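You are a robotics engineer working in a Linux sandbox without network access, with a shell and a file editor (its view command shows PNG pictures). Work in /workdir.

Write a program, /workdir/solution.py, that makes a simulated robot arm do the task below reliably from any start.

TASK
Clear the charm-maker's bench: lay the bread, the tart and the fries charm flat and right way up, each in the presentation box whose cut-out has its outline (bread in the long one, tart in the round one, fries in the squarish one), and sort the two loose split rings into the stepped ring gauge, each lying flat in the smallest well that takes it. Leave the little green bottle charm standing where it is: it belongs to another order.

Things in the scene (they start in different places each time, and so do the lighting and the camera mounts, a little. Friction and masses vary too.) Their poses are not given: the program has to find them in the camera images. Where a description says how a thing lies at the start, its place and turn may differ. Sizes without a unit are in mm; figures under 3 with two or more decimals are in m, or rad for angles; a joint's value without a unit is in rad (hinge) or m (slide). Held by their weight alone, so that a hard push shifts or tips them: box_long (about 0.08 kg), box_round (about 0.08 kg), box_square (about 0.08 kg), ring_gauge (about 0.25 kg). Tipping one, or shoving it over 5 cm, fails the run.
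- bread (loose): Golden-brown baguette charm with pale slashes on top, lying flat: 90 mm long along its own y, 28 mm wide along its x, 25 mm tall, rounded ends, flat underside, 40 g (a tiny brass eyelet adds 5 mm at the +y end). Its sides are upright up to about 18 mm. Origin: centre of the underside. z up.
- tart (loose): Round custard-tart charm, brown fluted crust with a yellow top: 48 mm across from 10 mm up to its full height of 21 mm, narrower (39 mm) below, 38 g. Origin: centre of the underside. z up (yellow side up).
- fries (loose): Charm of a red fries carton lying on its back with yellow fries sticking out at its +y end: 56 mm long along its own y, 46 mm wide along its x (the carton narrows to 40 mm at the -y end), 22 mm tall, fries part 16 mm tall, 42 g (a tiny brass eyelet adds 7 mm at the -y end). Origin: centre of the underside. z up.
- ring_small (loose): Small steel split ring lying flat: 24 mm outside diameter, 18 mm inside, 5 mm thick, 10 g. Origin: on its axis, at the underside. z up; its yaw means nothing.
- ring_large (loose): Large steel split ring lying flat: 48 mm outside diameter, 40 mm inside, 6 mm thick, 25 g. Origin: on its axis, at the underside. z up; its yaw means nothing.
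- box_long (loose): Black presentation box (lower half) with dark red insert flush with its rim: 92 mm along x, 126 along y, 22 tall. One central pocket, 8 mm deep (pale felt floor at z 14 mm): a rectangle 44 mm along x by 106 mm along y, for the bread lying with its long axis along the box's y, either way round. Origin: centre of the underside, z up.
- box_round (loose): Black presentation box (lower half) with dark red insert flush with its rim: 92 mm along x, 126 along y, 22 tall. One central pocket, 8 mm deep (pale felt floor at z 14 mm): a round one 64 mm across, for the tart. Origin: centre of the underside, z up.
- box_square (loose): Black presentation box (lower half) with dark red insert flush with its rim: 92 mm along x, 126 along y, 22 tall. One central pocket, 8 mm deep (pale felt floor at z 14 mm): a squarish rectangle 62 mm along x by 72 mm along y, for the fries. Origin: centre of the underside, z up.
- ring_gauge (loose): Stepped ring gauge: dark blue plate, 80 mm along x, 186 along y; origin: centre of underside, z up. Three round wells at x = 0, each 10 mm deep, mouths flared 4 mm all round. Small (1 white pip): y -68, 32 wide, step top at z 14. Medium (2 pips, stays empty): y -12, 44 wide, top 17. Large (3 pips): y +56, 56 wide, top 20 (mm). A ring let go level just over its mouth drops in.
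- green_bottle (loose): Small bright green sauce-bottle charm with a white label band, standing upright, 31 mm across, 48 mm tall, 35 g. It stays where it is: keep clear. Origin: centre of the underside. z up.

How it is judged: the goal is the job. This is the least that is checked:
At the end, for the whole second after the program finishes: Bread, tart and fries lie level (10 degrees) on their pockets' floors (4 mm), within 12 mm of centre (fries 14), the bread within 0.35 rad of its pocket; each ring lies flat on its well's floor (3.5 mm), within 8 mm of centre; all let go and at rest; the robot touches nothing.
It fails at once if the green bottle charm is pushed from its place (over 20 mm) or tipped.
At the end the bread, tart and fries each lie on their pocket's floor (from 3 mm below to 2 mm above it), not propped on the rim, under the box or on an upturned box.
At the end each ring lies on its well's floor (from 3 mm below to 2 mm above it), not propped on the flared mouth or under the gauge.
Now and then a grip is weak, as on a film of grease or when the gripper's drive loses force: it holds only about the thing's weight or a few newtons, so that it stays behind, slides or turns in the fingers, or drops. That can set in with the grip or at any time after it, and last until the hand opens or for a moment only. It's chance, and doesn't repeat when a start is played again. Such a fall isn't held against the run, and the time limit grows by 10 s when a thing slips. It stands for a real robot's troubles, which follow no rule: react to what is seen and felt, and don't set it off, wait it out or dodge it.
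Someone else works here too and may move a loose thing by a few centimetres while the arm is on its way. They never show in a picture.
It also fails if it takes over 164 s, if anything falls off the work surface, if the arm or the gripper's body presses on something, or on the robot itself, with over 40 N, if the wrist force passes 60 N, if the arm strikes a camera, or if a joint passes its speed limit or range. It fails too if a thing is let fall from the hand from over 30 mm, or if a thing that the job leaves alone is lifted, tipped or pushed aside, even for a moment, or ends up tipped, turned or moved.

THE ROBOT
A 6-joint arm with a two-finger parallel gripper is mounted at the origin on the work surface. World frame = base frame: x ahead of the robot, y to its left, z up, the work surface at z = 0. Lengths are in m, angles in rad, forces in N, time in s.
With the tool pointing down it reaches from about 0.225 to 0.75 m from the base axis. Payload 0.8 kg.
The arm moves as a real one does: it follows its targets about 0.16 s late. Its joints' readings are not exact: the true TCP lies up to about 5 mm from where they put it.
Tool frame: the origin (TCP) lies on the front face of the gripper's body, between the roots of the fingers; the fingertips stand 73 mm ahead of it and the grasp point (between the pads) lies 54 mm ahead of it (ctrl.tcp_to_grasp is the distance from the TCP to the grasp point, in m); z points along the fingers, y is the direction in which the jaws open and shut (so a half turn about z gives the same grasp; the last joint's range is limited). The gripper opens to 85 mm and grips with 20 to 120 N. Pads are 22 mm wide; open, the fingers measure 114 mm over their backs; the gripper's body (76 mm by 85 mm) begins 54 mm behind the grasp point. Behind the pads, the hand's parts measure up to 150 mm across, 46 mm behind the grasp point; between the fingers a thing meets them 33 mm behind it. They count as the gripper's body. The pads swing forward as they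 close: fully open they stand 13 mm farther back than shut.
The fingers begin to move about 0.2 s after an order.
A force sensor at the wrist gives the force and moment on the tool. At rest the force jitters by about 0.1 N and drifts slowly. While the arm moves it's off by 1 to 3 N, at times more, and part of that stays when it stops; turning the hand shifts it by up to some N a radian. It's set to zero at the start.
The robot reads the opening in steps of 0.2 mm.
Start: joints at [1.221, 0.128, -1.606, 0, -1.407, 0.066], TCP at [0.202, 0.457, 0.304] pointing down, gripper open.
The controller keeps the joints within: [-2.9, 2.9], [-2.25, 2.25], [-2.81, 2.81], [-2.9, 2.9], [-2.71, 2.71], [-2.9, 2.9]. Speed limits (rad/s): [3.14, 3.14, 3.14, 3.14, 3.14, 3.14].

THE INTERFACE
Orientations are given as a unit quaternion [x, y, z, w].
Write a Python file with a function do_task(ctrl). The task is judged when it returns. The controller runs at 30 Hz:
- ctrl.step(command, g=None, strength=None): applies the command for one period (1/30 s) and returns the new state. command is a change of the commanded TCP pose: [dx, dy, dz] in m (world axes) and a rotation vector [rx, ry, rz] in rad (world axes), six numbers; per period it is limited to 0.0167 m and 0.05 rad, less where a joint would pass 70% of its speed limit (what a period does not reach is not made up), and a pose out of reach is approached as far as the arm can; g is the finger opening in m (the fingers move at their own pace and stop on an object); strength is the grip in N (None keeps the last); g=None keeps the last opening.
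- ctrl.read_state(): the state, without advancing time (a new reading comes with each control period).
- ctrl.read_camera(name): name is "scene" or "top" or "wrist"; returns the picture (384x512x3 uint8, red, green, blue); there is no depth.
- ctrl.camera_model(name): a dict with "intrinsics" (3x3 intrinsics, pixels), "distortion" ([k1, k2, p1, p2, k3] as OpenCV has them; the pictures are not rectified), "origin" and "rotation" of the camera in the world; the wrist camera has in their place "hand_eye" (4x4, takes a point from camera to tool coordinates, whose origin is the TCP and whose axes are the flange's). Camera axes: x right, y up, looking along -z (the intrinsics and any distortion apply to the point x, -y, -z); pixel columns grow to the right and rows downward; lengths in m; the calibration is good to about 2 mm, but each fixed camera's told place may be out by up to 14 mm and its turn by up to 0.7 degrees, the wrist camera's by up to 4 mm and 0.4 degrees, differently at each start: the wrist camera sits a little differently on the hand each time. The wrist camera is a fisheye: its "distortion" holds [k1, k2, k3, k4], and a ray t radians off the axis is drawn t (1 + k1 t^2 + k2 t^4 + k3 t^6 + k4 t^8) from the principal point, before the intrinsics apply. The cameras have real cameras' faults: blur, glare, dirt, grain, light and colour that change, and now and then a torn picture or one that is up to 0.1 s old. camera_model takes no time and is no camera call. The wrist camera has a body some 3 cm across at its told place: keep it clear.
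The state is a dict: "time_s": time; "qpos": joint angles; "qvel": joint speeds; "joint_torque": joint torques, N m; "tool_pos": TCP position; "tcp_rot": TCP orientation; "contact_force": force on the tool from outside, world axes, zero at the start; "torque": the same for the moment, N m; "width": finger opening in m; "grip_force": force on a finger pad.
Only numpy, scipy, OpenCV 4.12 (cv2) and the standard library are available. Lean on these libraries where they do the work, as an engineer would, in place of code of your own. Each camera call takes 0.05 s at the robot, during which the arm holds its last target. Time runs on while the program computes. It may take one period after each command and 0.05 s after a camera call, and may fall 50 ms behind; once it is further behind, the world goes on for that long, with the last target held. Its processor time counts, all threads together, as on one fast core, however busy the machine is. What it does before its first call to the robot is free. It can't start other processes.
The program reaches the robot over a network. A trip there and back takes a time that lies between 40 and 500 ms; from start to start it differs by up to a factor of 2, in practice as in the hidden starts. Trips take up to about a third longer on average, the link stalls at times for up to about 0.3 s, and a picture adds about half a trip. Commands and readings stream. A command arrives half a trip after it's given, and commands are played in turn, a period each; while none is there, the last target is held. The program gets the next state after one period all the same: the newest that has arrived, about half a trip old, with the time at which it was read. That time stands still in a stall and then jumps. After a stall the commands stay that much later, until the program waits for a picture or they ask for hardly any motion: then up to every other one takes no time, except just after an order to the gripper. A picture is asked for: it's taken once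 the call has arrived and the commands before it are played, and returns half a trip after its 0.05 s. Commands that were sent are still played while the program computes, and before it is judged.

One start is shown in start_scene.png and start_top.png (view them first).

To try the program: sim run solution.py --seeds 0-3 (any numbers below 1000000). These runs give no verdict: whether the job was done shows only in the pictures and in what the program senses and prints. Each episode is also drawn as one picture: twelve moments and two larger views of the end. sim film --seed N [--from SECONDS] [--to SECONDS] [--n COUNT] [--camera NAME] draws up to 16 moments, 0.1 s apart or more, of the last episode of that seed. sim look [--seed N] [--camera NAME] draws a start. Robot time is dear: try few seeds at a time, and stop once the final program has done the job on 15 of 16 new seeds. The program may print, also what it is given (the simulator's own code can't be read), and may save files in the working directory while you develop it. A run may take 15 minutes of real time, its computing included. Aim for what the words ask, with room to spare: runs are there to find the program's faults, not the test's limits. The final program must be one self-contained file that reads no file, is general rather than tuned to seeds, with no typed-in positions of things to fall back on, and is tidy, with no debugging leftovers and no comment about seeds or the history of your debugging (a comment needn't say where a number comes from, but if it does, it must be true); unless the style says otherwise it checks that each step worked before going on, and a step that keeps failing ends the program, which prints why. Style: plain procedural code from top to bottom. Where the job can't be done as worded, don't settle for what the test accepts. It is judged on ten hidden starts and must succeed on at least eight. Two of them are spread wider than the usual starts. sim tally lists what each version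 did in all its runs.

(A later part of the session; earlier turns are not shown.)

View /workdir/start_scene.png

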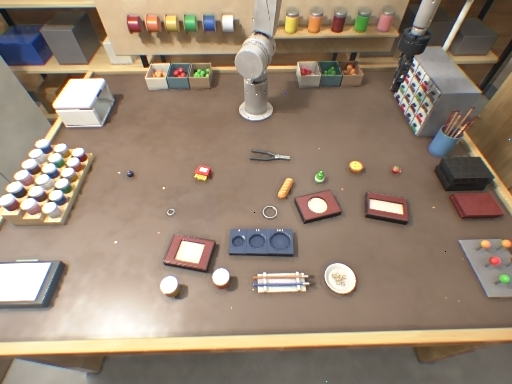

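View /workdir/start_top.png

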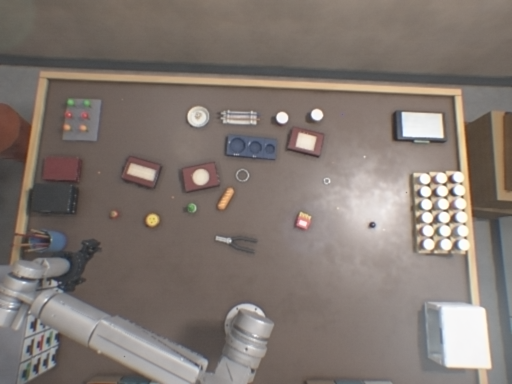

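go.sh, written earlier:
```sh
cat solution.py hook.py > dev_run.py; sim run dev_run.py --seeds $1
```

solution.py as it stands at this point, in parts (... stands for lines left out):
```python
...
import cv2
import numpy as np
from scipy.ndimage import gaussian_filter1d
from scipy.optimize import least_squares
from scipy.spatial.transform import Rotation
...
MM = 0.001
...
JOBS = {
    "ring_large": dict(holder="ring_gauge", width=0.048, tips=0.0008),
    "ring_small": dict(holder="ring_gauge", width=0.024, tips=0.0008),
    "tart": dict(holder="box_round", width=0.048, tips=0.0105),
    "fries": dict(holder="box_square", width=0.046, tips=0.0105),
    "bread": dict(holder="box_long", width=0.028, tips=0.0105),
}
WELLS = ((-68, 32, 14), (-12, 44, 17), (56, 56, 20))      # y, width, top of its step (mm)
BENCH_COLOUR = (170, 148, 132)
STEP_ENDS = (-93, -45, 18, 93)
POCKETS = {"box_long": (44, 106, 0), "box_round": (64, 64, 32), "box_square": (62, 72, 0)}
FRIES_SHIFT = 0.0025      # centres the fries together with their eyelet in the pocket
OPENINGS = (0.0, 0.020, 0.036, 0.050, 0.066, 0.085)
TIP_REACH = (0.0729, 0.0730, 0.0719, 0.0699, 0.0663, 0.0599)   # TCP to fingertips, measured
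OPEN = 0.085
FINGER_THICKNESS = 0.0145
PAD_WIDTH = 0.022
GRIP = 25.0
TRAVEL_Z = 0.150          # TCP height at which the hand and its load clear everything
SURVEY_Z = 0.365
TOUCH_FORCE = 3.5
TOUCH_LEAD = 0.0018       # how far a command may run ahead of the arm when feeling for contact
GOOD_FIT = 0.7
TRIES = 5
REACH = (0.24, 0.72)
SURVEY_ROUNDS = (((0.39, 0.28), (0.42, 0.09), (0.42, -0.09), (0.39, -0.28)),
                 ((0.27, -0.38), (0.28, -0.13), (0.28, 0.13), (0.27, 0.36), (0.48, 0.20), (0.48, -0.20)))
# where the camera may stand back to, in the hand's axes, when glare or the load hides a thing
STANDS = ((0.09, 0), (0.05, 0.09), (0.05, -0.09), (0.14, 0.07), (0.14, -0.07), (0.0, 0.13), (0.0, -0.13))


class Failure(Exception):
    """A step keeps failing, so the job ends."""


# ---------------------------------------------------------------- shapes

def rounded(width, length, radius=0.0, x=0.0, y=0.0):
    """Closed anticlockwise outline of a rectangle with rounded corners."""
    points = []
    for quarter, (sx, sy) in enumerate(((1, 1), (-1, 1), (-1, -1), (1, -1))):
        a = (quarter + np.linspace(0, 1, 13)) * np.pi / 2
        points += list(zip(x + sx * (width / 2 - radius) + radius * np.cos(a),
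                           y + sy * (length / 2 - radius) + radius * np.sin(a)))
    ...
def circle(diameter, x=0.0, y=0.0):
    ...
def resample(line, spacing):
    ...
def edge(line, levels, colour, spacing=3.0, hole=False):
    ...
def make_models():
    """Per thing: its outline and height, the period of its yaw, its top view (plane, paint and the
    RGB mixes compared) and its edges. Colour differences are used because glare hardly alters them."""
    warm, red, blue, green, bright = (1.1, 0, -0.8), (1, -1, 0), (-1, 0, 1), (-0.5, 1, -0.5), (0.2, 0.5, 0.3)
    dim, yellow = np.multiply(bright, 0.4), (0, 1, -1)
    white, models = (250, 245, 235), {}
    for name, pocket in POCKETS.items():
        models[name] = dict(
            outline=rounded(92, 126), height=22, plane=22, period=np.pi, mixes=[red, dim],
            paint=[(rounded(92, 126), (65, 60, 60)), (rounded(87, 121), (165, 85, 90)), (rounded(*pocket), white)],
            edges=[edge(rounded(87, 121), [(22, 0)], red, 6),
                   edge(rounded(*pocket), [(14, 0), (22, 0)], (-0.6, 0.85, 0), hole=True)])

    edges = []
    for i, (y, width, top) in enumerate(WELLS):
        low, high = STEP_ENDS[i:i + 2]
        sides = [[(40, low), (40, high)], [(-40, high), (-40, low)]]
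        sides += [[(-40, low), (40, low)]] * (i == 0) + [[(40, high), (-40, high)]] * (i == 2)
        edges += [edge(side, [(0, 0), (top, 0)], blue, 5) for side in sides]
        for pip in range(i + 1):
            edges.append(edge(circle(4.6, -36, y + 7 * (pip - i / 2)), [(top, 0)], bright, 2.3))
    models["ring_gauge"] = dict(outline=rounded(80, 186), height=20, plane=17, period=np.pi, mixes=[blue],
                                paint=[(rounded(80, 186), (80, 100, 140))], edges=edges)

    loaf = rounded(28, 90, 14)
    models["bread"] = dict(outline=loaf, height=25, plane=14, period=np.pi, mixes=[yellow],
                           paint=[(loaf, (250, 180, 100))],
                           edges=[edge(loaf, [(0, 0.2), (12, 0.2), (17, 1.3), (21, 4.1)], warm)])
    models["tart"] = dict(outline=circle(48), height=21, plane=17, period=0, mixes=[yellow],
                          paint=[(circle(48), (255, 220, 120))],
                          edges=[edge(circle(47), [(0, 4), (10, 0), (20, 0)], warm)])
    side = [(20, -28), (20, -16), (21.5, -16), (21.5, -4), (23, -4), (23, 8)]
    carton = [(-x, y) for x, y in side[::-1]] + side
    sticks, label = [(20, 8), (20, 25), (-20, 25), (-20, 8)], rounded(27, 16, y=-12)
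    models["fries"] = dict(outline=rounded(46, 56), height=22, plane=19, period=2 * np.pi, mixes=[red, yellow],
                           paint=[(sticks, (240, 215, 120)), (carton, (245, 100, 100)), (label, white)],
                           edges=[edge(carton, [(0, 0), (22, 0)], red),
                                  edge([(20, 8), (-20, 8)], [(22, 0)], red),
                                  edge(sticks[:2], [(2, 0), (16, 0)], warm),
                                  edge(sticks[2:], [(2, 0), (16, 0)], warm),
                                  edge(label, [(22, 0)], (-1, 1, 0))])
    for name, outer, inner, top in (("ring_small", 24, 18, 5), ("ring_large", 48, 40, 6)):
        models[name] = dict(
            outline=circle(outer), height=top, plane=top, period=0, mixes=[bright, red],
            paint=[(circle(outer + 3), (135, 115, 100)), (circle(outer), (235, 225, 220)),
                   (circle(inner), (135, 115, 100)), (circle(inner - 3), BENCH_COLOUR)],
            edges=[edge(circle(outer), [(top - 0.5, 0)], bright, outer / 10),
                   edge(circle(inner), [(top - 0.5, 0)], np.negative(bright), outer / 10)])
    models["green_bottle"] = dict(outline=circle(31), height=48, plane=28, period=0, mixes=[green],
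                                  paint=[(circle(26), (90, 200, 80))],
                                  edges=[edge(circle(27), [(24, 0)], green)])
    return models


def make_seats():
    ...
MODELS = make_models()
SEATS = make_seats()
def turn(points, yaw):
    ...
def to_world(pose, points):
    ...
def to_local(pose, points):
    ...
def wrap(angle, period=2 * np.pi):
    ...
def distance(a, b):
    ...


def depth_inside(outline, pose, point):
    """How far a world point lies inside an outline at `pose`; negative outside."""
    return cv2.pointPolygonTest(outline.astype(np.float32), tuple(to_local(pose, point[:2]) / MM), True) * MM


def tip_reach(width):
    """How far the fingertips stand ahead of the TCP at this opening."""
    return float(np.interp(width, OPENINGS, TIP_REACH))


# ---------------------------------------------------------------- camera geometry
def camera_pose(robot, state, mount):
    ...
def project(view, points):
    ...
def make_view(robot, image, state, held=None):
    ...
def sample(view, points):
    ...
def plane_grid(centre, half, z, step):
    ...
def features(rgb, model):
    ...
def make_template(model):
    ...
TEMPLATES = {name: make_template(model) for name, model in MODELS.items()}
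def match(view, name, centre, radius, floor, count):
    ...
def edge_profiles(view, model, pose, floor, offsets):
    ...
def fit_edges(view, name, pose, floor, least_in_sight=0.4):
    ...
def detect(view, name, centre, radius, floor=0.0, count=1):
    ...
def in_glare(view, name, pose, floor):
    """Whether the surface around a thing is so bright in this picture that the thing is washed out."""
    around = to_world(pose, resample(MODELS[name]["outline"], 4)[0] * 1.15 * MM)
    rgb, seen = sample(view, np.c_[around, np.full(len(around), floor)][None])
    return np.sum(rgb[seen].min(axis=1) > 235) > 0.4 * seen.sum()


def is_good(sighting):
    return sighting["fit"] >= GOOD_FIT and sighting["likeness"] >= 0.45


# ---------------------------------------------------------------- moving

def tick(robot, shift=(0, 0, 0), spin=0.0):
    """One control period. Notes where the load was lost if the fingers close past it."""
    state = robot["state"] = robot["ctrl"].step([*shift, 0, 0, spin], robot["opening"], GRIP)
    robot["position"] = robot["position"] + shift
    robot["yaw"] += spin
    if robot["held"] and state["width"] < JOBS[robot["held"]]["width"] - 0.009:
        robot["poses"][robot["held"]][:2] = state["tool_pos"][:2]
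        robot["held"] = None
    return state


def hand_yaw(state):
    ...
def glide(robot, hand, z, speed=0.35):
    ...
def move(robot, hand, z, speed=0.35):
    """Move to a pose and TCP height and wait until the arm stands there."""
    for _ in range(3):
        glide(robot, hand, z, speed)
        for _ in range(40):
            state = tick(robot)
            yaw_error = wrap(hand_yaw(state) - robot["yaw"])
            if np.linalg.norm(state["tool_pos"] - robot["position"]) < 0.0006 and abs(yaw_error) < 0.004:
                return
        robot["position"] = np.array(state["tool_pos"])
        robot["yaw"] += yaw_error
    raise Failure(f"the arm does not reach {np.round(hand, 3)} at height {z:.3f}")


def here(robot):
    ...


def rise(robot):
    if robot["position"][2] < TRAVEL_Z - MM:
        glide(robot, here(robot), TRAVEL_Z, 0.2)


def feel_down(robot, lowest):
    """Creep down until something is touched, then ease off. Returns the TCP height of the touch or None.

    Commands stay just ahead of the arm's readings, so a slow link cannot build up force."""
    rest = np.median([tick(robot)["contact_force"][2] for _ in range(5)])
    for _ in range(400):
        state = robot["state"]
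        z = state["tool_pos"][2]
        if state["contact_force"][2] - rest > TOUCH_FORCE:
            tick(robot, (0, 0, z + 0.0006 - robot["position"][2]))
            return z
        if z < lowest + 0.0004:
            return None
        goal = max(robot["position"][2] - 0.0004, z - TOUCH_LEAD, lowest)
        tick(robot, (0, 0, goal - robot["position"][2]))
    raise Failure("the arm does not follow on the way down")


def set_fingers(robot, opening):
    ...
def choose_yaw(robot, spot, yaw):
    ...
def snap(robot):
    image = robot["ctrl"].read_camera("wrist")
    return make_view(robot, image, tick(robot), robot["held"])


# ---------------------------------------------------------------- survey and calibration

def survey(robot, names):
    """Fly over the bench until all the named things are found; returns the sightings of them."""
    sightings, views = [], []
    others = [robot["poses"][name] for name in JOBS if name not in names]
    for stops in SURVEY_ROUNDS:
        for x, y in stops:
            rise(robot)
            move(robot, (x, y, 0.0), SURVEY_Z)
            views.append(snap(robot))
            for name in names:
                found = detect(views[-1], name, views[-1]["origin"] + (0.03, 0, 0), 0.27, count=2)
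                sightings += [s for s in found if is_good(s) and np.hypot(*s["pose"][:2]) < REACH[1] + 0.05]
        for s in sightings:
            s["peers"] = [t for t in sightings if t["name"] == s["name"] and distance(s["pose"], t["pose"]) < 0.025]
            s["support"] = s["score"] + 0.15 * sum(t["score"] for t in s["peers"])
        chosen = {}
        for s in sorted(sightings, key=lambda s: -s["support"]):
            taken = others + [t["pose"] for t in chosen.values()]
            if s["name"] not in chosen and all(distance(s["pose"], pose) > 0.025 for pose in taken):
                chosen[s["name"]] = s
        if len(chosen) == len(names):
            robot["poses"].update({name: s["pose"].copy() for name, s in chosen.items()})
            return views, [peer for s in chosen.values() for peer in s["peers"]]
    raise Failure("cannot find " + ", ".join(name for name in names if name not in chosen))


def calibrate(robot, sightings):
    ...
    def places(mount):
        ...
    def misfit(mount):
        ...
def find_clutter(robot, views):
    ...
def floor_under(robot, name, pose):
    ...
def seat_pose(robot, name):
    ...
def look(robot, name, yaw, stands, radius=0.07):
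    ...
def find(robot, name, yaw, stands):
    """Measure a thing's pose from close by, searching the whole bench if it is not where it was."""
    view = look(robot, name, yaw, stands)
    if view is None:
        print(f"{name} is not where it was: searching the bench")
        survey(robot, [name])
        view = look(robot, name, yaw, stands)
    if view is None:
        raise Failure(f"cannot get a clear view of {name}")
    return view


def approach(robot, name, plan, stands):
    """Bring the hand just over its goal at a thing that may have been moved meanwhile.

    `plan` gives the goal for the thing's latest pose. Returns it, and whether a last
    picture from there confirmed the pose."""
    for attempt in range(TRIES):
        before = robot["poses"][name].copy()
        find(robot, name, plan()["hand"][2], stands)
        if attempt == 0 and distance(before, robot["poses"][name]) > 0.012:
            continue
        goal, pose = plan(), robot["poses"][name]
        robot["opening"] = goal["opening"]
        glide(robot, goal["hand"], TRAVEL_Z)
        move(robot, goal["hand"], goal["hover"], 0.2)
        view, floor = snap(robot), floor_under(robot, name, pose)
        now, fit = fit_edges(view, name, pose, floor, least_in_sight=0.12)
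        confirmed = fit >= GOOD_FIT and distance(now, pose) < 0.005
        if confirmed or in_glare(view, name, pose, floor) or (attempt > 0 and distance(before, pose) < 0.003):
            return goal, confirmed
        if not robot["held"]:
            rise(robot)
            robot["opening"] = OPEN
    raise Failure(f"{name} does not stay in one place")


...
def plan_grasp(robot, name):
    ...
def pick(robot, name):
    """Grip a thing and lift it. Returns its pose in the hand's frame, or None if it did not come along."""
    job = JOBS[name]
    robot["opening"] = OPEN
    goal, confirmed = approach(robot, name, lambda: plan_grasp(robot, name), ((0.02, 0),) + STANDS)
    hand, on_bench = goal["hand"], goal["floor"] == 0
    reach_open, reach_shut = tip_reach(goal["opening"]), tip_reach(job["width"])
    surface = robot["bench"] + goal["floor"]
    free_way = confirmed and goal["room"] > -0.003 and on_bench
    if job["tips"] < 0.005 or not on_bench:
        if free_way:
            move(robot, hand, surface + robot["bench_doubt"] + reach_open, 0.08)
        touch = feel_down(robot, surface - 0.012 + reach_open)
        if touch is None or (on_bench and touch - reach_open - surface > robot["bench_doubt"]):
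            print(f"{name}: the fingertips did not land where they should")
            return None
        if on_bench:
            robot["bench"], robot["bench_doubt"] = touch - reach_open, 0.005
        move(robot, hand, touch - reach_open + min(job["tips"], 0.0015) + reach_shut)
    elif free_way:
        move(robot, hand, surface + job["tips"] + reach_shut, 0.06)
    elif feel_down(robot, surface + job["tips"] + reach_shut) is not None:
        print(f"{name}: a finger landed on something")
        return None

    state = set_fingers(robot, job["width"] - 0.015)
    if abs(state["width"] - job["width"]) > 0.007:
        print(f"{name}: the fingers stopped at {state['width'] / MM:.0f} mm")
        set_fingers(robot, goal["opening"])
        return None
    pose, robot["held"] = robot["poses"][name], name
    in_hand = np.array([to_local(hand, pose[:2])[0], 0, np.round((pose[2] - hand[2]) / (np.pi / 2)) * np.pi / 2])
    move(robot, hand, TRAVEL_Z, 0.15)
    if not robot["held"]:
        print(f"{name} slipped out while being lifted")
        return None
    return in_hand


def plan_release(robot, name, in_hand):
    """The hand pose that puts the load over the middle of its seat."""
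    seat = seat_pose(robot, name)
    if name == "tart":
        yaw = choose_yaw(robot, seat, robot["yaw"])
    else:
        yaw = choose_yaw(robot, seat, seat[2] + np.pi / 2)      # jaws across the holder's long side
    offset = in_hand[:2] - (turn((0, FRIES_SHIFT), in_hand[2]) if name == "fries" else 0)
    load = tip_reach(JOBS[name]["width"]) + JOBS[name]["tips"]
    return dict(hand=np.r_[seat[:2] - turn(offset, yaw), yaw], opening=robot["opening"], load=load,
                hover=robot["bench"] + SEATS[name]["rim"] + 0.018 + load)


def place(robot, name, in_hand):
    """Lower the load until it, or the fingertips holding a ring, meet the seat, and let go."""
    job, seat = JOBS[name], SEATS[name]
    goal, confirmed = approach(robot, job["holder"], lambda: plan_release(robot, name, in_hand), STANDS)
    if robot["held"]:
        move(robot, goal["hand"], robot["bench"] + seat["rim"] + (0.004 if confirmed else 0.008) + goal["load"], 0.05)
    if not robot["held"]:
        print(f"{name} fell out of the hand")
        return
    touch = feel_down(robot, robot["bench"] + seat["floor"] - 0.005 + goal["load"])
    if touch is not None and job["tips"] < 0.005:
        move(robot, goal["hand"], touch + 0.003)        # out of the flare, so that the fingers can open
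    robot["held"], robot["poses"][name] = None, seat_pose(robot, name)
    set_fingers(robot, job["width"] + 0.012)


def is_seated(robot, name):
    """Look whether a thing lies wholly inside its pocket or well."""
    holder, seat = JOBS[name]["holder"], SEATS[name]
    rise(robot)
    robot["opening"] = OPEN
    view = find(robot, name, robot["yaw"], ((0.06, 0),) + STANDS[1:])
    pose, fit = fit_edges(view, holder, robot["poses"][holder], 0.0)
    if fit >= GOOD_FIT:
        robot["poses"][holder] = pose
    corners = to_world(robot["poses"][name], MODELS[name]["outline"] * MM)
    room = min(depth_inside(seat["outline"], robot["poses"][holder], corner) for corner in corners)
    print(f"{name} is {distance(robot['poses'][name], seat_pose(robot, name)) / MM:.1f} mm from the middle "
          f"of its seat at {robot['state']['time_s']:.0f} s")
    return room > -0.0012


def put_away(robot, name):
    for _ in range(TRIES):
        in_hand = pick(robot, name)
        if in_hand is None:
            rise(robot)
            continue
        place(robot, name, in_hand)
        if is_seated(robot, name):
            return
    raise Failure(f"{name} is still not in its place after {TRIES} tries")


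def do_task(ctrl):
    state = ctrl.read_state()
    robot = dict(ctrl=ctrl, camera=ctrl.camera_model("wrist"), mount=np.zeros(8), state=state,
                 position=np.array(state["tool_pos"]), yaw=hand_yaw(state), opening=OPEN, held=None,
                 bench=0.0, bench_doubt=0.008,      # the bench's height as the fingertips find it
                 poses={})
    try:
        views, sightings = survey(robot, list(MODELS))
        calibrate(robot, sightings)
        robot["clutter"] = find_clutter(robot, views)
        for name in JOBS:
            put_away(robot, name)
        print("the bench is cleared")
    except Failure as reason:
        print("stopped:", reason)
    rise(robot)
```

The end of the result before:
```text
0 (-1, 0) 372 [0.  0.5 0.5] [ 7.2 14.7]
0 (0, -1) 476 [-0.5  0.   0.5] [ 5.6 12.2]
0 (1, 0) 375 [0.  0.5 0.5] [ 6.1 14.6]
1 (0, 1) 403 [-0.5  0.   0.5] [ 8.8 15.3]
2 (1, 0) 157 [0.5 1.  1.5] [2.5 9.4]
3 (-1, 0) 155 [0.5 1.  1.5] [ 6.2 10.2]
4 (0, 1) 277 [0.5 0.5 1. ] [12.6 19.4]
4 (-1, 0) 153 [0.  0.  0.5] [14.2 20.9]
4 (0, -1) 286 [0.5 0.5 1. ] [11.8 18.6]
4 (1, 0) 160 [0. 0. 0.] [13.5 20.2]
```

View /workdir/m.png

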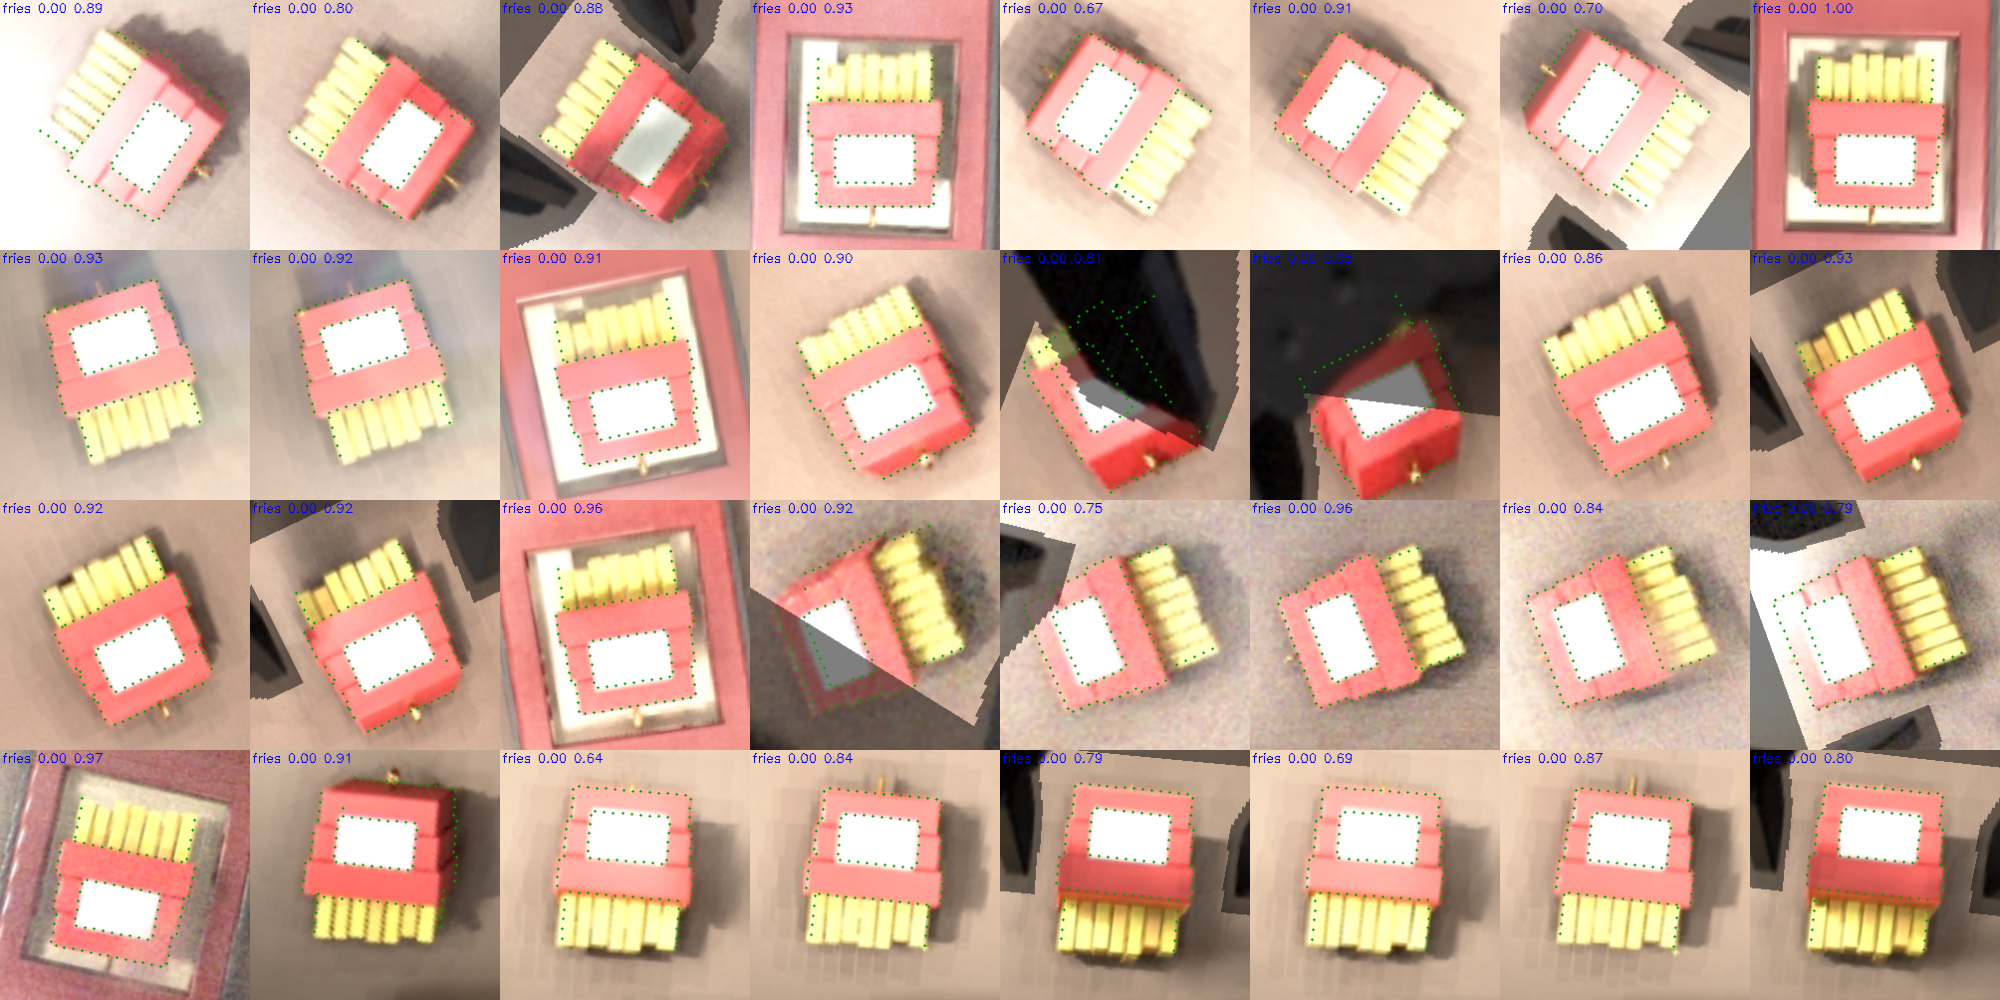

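```bash
cd /workdir; python3 - <<'E'
s=open('solution.py').read()
def rep(a,b):
    global s
    assert s.count(a)==1,(s.count(a),a); s=s.replace(a,b)
rep("[(20, 8), (20, 25), (-20, 25), (-20, 8)], rounded(27, 16, y=-12)","[(21, 8), (21, 25), (-21, 25), (-21, 8)], rounded(27, 17, y=-12)")
rep('edge([(20, 8), (-20, 8)], [(22, 0)], red)','edge([(20, 8), (-20, 8)], [(17, 0), (22, 0)], red)')
rep('mixes=[red, yellow],','mixes=[red, yellow],\n                           good_fit=0.55,')
rep('''def is_good(sighting):
    return sighting["fit"] >= GOOD_FIT and sighting["likeness"] >= 0.45''','''def good_fit(name):
    return MODELS[name].get("good_fit", GOOD_FIT)


def is_good(sighting, allowance=0.0):
    return sighting["fit"] >= good_fit(sighting["name"]) - allowance and sighting["likeness"] >= 0.45''')
rep("confirmed = fit >= GOOD_FIT and","confirmed = fit >= good_fit(name) and")
rep("REACH = (0.24, 0.72)","REACH = (0.23, 0.74)\nBOTTLE_BERTH = 0.08       # a load is not carried closer to the bottle than this")
rep('''class Failure(Exception):
    """A step keeps failing, so the job ends."""
''','''class Failure(Exception):
    """A step keeps failing, so the job ends."""


class Mishap(Exception):
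    """One try at a thing went wrong, and another may follow."""
''')
# moving
rep('''        robot["held"] = None
    return state''','''        robot["held"], robot["dropped"] = None, True
    return state''')
rep('''    """Move to a pose and TCP height and wait until the arm stands there."""
    for _ in range(3):
        glide(robot, hand, z, speed)
        for _ in range(40):
            state = tick(robot)
''','''    """Move to a pose and TCP height and wait until the arm stands there."""
    for _ in range(3):
        glide(robot, hand, z, speed)
        for _ in range(40):
            state = tick(robot)
            if robot["dropped"]:
                raise Mishap("it slipped out of the fingers")
''')
rep('''def feel_down(''','''def skirt_bottle(robot, hand):
    """Swerve if the straight way to `hand` would take the load over the bottle."""
    start, bottle = here(robot), robot["poses"]["green_bottle"][:2]
    way = hand - start
    share = (bottle - start[:2]) @ way[:2] / (way[:2] @ way[:2] + 1e-9)
    nearest = start + share * way
    gap = distance(nearest, bottle)
    if 0 < share < 1 and gap < 0.8 * min(BOTTLE_BERTH, distance(start, bottle), distance(hand, bottle)):
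        nearest[:2] = bottle + (nearest[:2] - bottle) / gap * BOTTLE_BERTH
        glide(robot, nearest, TRAVEL_Z)


def feel_down(''')
# survey
rep('''    others = [robot["poses"][name] for name in JOBS if name not in names]''','''    others = [robot["poses"][name] for name in JOBS if name not in names]''')
rep('''sightings += [s for s in found if is_good(s) and np.hypot(*s["pose"][:2]) < REACH[1] + 0.05]''','''sightings += [s for s in found if is_good(s, 0.12) and in_work_area(s["pose"])]''')
rep('''        if len(chosen) == len(names):
''','''        if len(chosen) == len(names) and (stops is SURVEY_ROUNDS[-1] or all(map(is_good, chosen.values()))):
''')
rep('''def survey(''','''def in_work_area(pose):
    """Within reach, and short of the trays and stacks at the bench's ends."""
    return np.hypot(*pose[:2]) < REACH[1] + 0.06 and abs(pose[1]) < 0.53


def survey(''')
a=s.index("def look(");b=s.index("def find(")
s=s[:a]+'''def look(robot, name, yaw, stands):
    """Find a thing near where it was, trying one viewpoint after another. Returns the view or None."""
    pose, clear_misses = robot["poses"][name], 0
    floor = floor_under(robot, name, pose)
    for stand in stands:
        hand = np.r_[pose[:2] - turn(stand, yaw), yaw]
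        if hand[0] < REACH[0] or np.hypot(*hand[:2]) > REACH[1]:
            continue
        rise(robot)
        if robot["held"]:
            skirt_bottle(robot, hand)
        move(robot, hand, TRAVEL_Z)
        view = snap(robot)
        for s in detect(view, name, pose, 0.07, floor, count=2):
            if is_good(s):
                robot["poses"][name] = fit_edges(view, name, s["pose"], floor_under(robot, name, s["pose"]))[0]
                return view
        clear_misses += not in_glare(view, name, pose, floor)
        if clear_misses == 4:
            break
    return None


def follow_neighbours(robot, view, name):
    """Update the poses of the things around one that is about to be gripped."""
    for other, pose in robot["poses"].items():
        if other != name and distance(pose, robot["poses"][name]) < 0.2:
            for s in detect(view, other, pose, 0.05, floor_under(robot, other, pose)):
                if s["score"] > 0.65:
                    robot["poses"][other] = s["pose"]


'''+s[b:]
rep('''        view = look(robot, name, yaw, stands)
    if view is None:
        raise''','''        view = look(robot, name, choose_yaw(robot, robot["poses"][name], yaw), stands)
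    if view is None:
        raise''')
rep('''        find(robot, name, plan()["hand"][2], stands)
        if attempt == 0 and distance(before, robot["poses"][name]) > 0.012:
            continue
''','''        view = find(robot, name, plan()["hand"][2], stands)
        if attempt == 0 and distance(before, robot["poses"][name]) > 0.012:
            continue
        if name in JOBS:
            follow_neighbours(robot, view, name)
''')
rep('''        if not robot["held"]:
            rise(robot)
''','''        if name in JOBS:
            rise(robot)
''')
a=s.index("def pick(");b=s.index("def plan_release(")
s=s[:a]+'''def reach_down(robot, name, goal, confirmed):
    """Lower the open fingers around a thing: by touch for a flat one, or where the way is in doubt."""
    job, hand, on_bench = JOBS[name], goal["hand"], goal["floor"] == 0
    reach_open, reach_shut = tip_reach(goal["opening"]), tip_reach(job["width"])
    surface = robot["bench"] + goal["floor"]
    free_way = confirmed and goal["room"] > -0.003 and on_bench
    if is_ring(name) or not on_bench:
        if free_way:
            move(robot, hand, surface + robot["bench_doubt"] + reach_open, 0.08)
        touch = feel_down(robot, surface - 0.012 + reach_open)
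        if touch is None or (on_bench and touch - reach_open - surface > robot["bench_doubt"]):
            raise Mishap("the fingertips did not land where they should")
        if on_bench:
            robot["bench"], robot["bench_doubt"] = touch - reach_open, 0.004
        move(robot, hand, touch - reach_open + min(job["tips"], 0.0015) + reach_shut)
    elif free_way:
        move(robot, hand, surface + job["tips"] + reach_shut, 0.06)
    elif feel_down(robot, surface + job["tips"] + reach_shut) is not None:
        raise Mishap("a finger landed on something")


def set_down(robot, name, lowest):
    """Lower the load until it, or the fingertips holding a ring, meet something, and let go."""
    touch = feel_down(robot, lowest)
    robot["held"], robot["dropped"] = None, False
    if touch is not None and is_ring(name):
        move(robot, here(robot), touch + 0.003)        # out of the flare, so that the fingers can open
    opening = JOBS[name]["width"] + 0.012
    if set_fingers(robot, opening)["width"] < opening - 0.006:
        raise Mishap("the fingers did not open")


def pick(robot, name):
    """Grip a thing and lift it. Returns its pose in the hand's frame."""
    robot["opening"] = OPEN
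    goal, confirmed = approach(robot, name, lambda: plan_grasp(robot, name), ((0.02, 0),) + STANDS)
    reach_down(robot, name, goal, confirmed)
    hand, grip_z, pose = goal["hand"], robot["position"][2], robot["poses"][name]
    width = set_fingers(robot, JOBS[name]["width"] - 0.015)["width"]
    if abs(width - JOBS[name]["width"]) > 0.007:
        set_fingers(robot, goal["opening"])
        raise Mishap(f"the fingers stopped at {width / MM:.0f} mm")
    robot["held"] = name
    in_hand = np.array([to_local(hand, pose[:2])[0], 0, np.round((pose[2] - hand[2]) / (np.pi / 2)) * np.pi / 2])
    move(robot, hand, TRAVEL_Z, 0.15)
    if robot["state"]["grip_force"] < 0.4 * GRIP:
        move(robot, hand, grip_z + 0.012, 0.15)
        set_down(robot, name, grip_z)
        raise Mishap("the grip was weak, so it was put back")
    return in_hand


'''+s[b:]
a=s.index("def place(");b=s.index("def do_task(")
s=s[:a]+'''def place(robot, name, in_hand):
    """Carry the load to its seat and set it down there."""
    seat = SEATS[name]
    goal, confirmed = approach(robot, JOBS[name]["holder"], lambda: plan_release(robot, name, in_hand), STANDS)
    base = robot["bench"] + goal["load"]
    move(robot, goal["hand"], base + seat["rim"] + (0.005 if confirmed else 0.009), 0.05)
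    robot["poses"][name] = seat_pose(robot, name)
    set_down(robot, name, base + seat["floor"] - 0.005)


def is_face_up(view, name, pose):
    """The tart's custard and the carton's label are far greener than their undersides."""
    spots = to_world(pose, circle(10, y=-12 if name == "fries" else 0) * MM)
    top = SEATS[name]["floor"] + MODELS[name]["height"] * MM
    red, green, _ = np.median(sample(view, np.c_[spots, np.full(len(spots), top)][None])[0][0], axis=0)
    return name not in ("tart", "fries") or green > 0.75 * red


def is_seated(robot, name):
    """Look whether a thing lies wholly inside its pocket or well."""
    poses, holder = robot["poses"], JOBS[name]["holder"]
    robot["opening"] = OPEN
    view = find(robot, name, choose_yaw(robot, poses[name], robot["yaw"]), ((0.06, 0),) + STANDS[1:])
    pose, fit = fit_edges(view, holder, poses[holder], 0.0)
    if fit >= GOOD_FIT:
        poses[holder] = pose
    print(f"{name} lies {distance(poses[name], seat_pose(robot, name)) / MM:.1f} mm from the middle "
          f"of its seat at {robot['state']['time_s']:.0f} s")
    outline = to_world(poses[name], MODELS[name]["outline"] * MM)
    if min(depth_inside(SEATS[name]["outline"], poses[holder], point) for point in outline) < -0.0012:
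        return False
    if not is_face_up(view, name, poses[name]):
        raise Failure(f"{name} lies upside down, and the program cannot turn it over")
    return True


def put_away(robot, name):
    for _ in range(TRIES):
        try:
            place(robot, name, pick(robot, name))
        except Mishap as mishap:
            print(f"{name}: {mishap}")
            robot["dropped"] = False
        rise(robot)
        if distance(robot["poses"][name], seat_pose(robot, name)) < 0.03 and is_seated(robot, name):
            return
    raise Failure(f"{name} is still not in its place after {TRIES} tries")


'''+s[b:]
rep('opening=OPEN, held=None,\n','opening=OPEN,\n                 held=None, dropped=False, poses={},\n')
rep('''bench_doubt=0.008,      # the bench's height as the fingertips find it
                 poses={})''','''bench_doubt=0.008)      # the bench's height as the fingertips find it''')
rep('''def tip_reach(''','''def is_ring(name):
    return JOBS[name]["holder"] == "ring_gauge"


def tip_reach(''')
open('solution.py','w').write(s)
E
sh go.sh 7-10 | cut -c1-200
```

```text
seed 7: ran (130.48 s, 2.7 s of it while the program computed)
  peaks (forces smoothed over 0.04 s; joint_speed as a share of its limit): {'wrist_N': 14.86, 'joint_speed': 0.54}
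  printed:
    camera calibrated on 33 sightings: shift [1.9 0.6 1.4] mm
       [15.2] [ 1.9  0.6  1.4 -2.   3.6 -0.9 -5.7  2.3] {'green_bottle': [0.377, 0.081, 0.0], 'box_round': [0.607, -0.045, 0.2], 'box_long': [0.471, 0.044, 2.986], 'tart': [0.461, -0.281, 0.0], 'box_s
       [22.1] approach ring_large conf=True fit=1.00 d=[ 0.2 -0.1] room=20 open=66
       [24.6] touch 12.3 above lowest; bench 0.0
       [25.9] fingers 45.7 25.6N
       [32.5] approach ring_gauge conf=True fit=1.00 d=[-4.5 -0.5] room=0 open=33
       [34.9] touch 12.4 above lowest; bench 0.3
       [36.2] fingers 60.0 0.0N
    ring_large lies 1.2 mm from the middle of its seat at 38 s
       [42.0] approach ring_small conf=True fit=1.00 d=[-0.2  0.2] room=87 open=42
       [44.2] touch 11.9 above lowest; bench 0.3
       [45.6] fingers 21.4 24.4N
       [50.5] approach ring_gauge conf=True fit=0.94 d=[-0.  -0.1] room=0 open=9
       [52.8] touch 13.2 above lowest; bench 0.1
       [54.1] fingers 35.5 0.0N
    ring_small lies 0.7 mm from the middle of its seat at 56 s
       [60.3] approach tart conf=True fit=0.90 d=[0.3 0.2] room=78 open=66
       [61.8] fingers 46.7 25.3N
       [65.8] approach box_round conf=True fit=0.98 d=[-0.1  0.3] room=0 open=33
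       [69.0] touch 5.4 above lowest; bench 0.1
       [69.4] fingers 59.8 0.0N
    tart lies 0.4 mm from the middle of its seat at 71 s
       [74.9] approach fries conf=True fit=0.91 d=[-0.3 -0.1] room=80 open=64
       [76.3] fingers 45.2 25.5N
       [82.8] approach box_square conf=True fit=0.94 d=[ 0.5 -0.1] room=0 open=31
       [86.0] touch 5.7 above lowest; bench 0.1
       [86.4] fingers 57.8 0.0N
    fries lies 3.7 mm from the middle of its seat at 88 s
       [92.5] approach bread conf=True fit=1.00 d=[-0.7  0.1] room=86 open=46
       [93.9] fingers 27.0 28.0N
       [98.2] approach box_long conf=True fit=0.99 d=[-0.   0.4] room=0 open=13
       [102.3] touch None above lowest; bench 0.1
       [104.8] fingers 32.3 24.6N
    bread: the fingers did not open
    bread is not where it was: searching the bench
    stopped: cannot find bread
    runs/r009.pkl
seed 8: ran (135.16 s, 6.38 s of it while the program computed)
  peaks (forces smoothed over 0.04 s; joint_speed as a share of its limit): {'wrist_N': 15.84, 'joint_speed': 0.43}; upsets: ['bread was moved 16 mm at 33.6 s']
  printed:
    camera calibrated on 57 sightings: shift [3.1 1.4 2.1] mm
       [31.1] [ 3.1  1.4  2.1  1.2  1.4 -4.3 -8.   2.5] {'box_long': [0.525, 0.051, 0.177], 'green_bottle': [0.429, -0.085, 0.0], 'fries': [0.407, 0.14, 5.531], 'box_square': [0.53, 0.219, 2.999], 'ta
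       [38.0] approach ring_large conf=True fit=0.84 d=[0.3 0.5] room=37 open=66
       [40.8] touch 12.2 above lowest; bench 0.0
       [42.1] fingers 46.2 25.6N
       [46.9] approach ring_gauge conf=True fit=1.00 d=[-3.6  0.7] room=0 open=33
       [49.6] touch 12.4 above lowest; bench 0.2
       [50.8] fingers 59.8 0.0N
    ring_large lies 1.5 mm from the middle of its seat at 52 s
       [56.9] approach ring_small conf=True fit=0.98 d=[-0.1 -0. ] room=24 open=42
       [59.0] touch 11.9 above lowest; bench 0.2
       [60.5] fingers 21.4 24.4N
       [67.0] approach ring_gauge conf=True fit=0.97 d=[0.1 0. ] room=0 open=9
       [69.5] touch 13.1 above lowest; bench 0.1
       [70.8] fingers 35.7 0.0N
    ring_small lies 2.9 mm from the middle of its seat at 72 s
       [79.0] approach tart conf=True fit=0.84 d=[0.2 0.5] room=21 open=66
       [80.5] fingers 46.7 25.1N
       [85.7] approach box_round conf=True fit=0.94 d=[0.4 0.7] room=0 open=33
       [89.1] touch 5.5 above lowest; bench 0.1
       [89.6] fingers 59.8 0.0N
    tart lies 0.9 mm from the middle of its seat at 91 s
       [95.0] approach fries conf=True fit=0.75 d=[-0.6 -0.1] room=23 open=64
       [96.4] fingers 45.2 25.9N
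    fries: it slipped out of the fingers
       [99.4] approach fries conf=True fit=0.64 d=[-0.1  0.2] room=24 open=64
       [100.9] fingers 45.2 25.9N
       [105.0] approach box_square conf=True fit=0.97 d=[0.7 0.4] room=0 open=31
       [108.4] touch 5.5 above lowest; bench 0.1
       [108.8] fingers 57.8 0.0N
    fries lies 1.7 mm from the middle of its seat at 110 s
       [116.5] approach bread conf=True fit=1.00 d=[-0.1  0.1] room=81 open=46
       [118.1] fingers 27.0 27.9N
    bread: it slipped out of the fingers
       [121.3] approach bread conf=True fit=1.00 d=[-0.3  0.4] room=83 open=46
       [122.8] fingers 27.0 27.8N
       [128.3] approach box_long conf=True fit=0.97 d=[0.8 1.1] room=0 open=13
       [131.7] touch 5.3 above lowest; bench 0.1
       [132.2] fingers 39.9 0.0N
    bread lies 0.9 mm from the middle of its seat at 134 s
    the bench is cleared
    runs/r010.pkl
seed 9: ran (107.78 s, 2.71 s of it while the program computed)
  peaks (forces smoothed over 0.04 s; joint_speed as a share of its limit): {'wrist_N': 13.79, 'joint_speed': 0.59}; upsets: ['bread was moved 22 mm at 10.1 s']
  printed:
    camera calibrated on 31 sightings: shift [ 2.6 -1.3  2.1] mm
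       [15.1] [ 2.6 -1.3  2.1 -1.4 -2.4  0.9 -9.5  7.2] {'bread': [0.496, 0.079, 1.523], 'box_round': [0.648, -0.171, 0.255], 'ring_large': [0.522, -0.061, 0.0], 'fries': [0.479, 0.272, 4.218], 'ring_
       [17.9] approach ring_large conf=True fit=1.00 d=[0.  0.3] room=42 open=66
       [20.6] touch 12.0 above lowest; bench 0.0
       [21.9] fingers 46.2 25.6N
       [26.5] approach ring_gauge conf=True fit=1.00 d=[-0.2  0.8] room=0 open=33
       [29.0] touch 12.8 above lowest; bench 0.0
       [30.2] fingers 59.8 0.0N
    ring_large lies 0.2 mm from the middle of its seat at 32 s
       [35.2] approach ring_small conf=True fit=1.00 d=[ 0.1 -0.2] room=74 open=42
       [37.3] touch 12.1 above lowest; bench 0.0
       [38.7] fingers 21.4 24.8N
       [42.9] approach ring_gauge conf=True fit=0.95 d=[0.2 0.2] room=0 open=9
       [45.3] touch 13.3 above lowest; bench 0.1
       [46.6] fingers 36.0 0.0N
    ring_small lies 1.2 mm from the middle of its seat at 48 s
       [52.1] approach tart conf=True fit=0.90 d=[-0.3  0.1] room=79 open=66
       [53.5] fingers 46.7 24.7N
    tart: it slipped out of the fingers
       [56.5] approach tart conf=True fit=0.94 d=[-0.1  0.1] room=80 open=66
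       [57.9] fingers 46.7 24.7N
       [64.0] approach box_round conf=True fit=0.97 d=[0.  0.1] room=0 open=33
       [67.5] touch 5.6 above lowest; bench 0.1
       [68.0] fingers 60.0 0.0N
    tart lies 1.0 mm from the middle of its seat at 72 s
       [76.8] approach fries conf=True fit=0.88 d=[0.3 0.1] room=35 open=64
       [78.2] fingers 45.2 26.0N
       [83.4] approach box_square conf=True fit=0.92 d=[0.9 0.3] room=0 open=31
       [86.8] touch 5.5 above lowest; bench 0.1
       [87.3] fingers 57.8 0.0N
    fries lies 3.5 mm from the middle of its seat at 89 s
       [93.5] approach bread conf=True fit=0.95 d=[-0.8 -0. ] room=122 open=46
       [95.0] fingers 27.0 27.9N
       [100.4] approach box_long conf=False fit=0.39 d=[ 0.4 -0.1] room=0 open=13
       [104.3] touch 5.4 above lowest; bench 0.1
       [104.8] fingers 39.6 0.0N
    bread lies 1.4 mm from the middle of its seat at 106 s
    the bench is cleared
    runs/r008.pkl
seed 10: ran (103.82 s, 2.85 s of it while the program computed)
  peaks (forces smoothed over 0.04 s; joint_speed as a share of its limit): {'wrist_N': 15.92, 'joint_speed': 0.6}
  printed:
    camera calibrated on 31 sightings: shift [ 3.9  1.9 -0.3] mm
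       [15.4] [ 3.9  1.9 -0.3 -5.3  2.  -1.7 -7.3  3.1] {'tart': [0.535, -0.055, 0.0], 'box_long': [0.66, -0.117, 2.935], 'box_round': [0.502, 0.073, 0.212], 'green_bottle': [0.396, 0.093, 0.0], 'ring
       [18.3] approach ring_large conf=True fit=0.95 d=[ 0.2 -0.1] room=30 open=66
       [20.8] touch 11.9 above lowest; bench 0.0
       [22.0] fingers 45.7 25.7N
       [26.2] approach ring_gauge conf=True fit=1.00 d=[0.  0.3] room=0 open=33
       [28.6] touch 12.3 above lowest; bench -0.1
       [29.8] fingers 59.8 0.0N
    ring_large lies 0.8 mm from the middle of its seat at 31 s
       [36.0] approach ring_small conf=True fit=1.00 d=[ 0.1 -0.1] room=109 open=42
       [37.9] touch 12.2 above lowest; bench -0.1
       [39.2] fingers 21.4 27.2N
       [43.4] touch None above lowest; bench 0.1
       [43.8] fingers 36.0 0.0N
    ring_small: the grip was weak, so it was put back
       [46.4] approach ring_small conf=True fit=1.00 d=[ 0.1 -0.1] room=109 open=42
       [48.4] touch 12.0 above lowest; bench 0.1
       [49.8] fingers 21.4 24.8N
       [55.3] approach ring_gauge conf=True fit=0.95 d=[-0.1  0. ] room=0 open=9
       [57.5] touch 13.0 above lowest; bench 0.2
       [58.7] fingers 35.7 0.0N
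    ring_small lies 1.3 mm from the middle of its seat at 60 s
       [63.1] approach tart conf=True fit=0.98 d=[-0.2 -0.2] room=43 open=66
       [64.4] fingers 46.7 25.4N
       [67.7] approach box_round conf=True fit=0.98 d=[ 0.  -0.1] room=0 open=33
       [70.7] touch 5.3 above lowest; bench 0.2
       [71.1] fingers 59.5 0.0N
    tart lies 0.9 mm from the middle of its seat at 73 s
       [76.4] approach fries conf=True fit=0.78 d=[0.7 0.5] room=18 open=64
       [77.7] fingers 45.2 26.0N
       [84.0] approach box_square conf=True fit=0.97 d=[-0.1  0.1] room=0 open=31
       [87.1] touch 5.6 above lowest; bench 0.2
       [87.5] fingers 57.6 0.0N
    fries lies 2.2 mm from the middle of its seat at 89 s
       [91.9] approach bread conf=True fit=1.00 d=[-0.9 -0.4] room=83 open=46
       [93.3] fingers 27.0 27.8N
       [97.4] approach box_long conf=True fit=1.00 d=[0.3 0.2] room=0 open=13
       [100.6] touch 5.4 above lowest; bench 0.2
       [101.0] fingers 39.9 0.0N
    bread lies 0.5 mm from the middle of its seat at 102 s
    the bench is cleared
    runs/r007.pkl
seed 7 drawn, picture: /workdir/pics/film_15_7.png
seed 8 drawn, picture: /workdir/pics/film_15_8.png
seed 9 drawn, picture: /workdir/pics/film_15_9.png
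seed 10 drawn, picture: /workdir/pics/film_15_10.png
4 run
```

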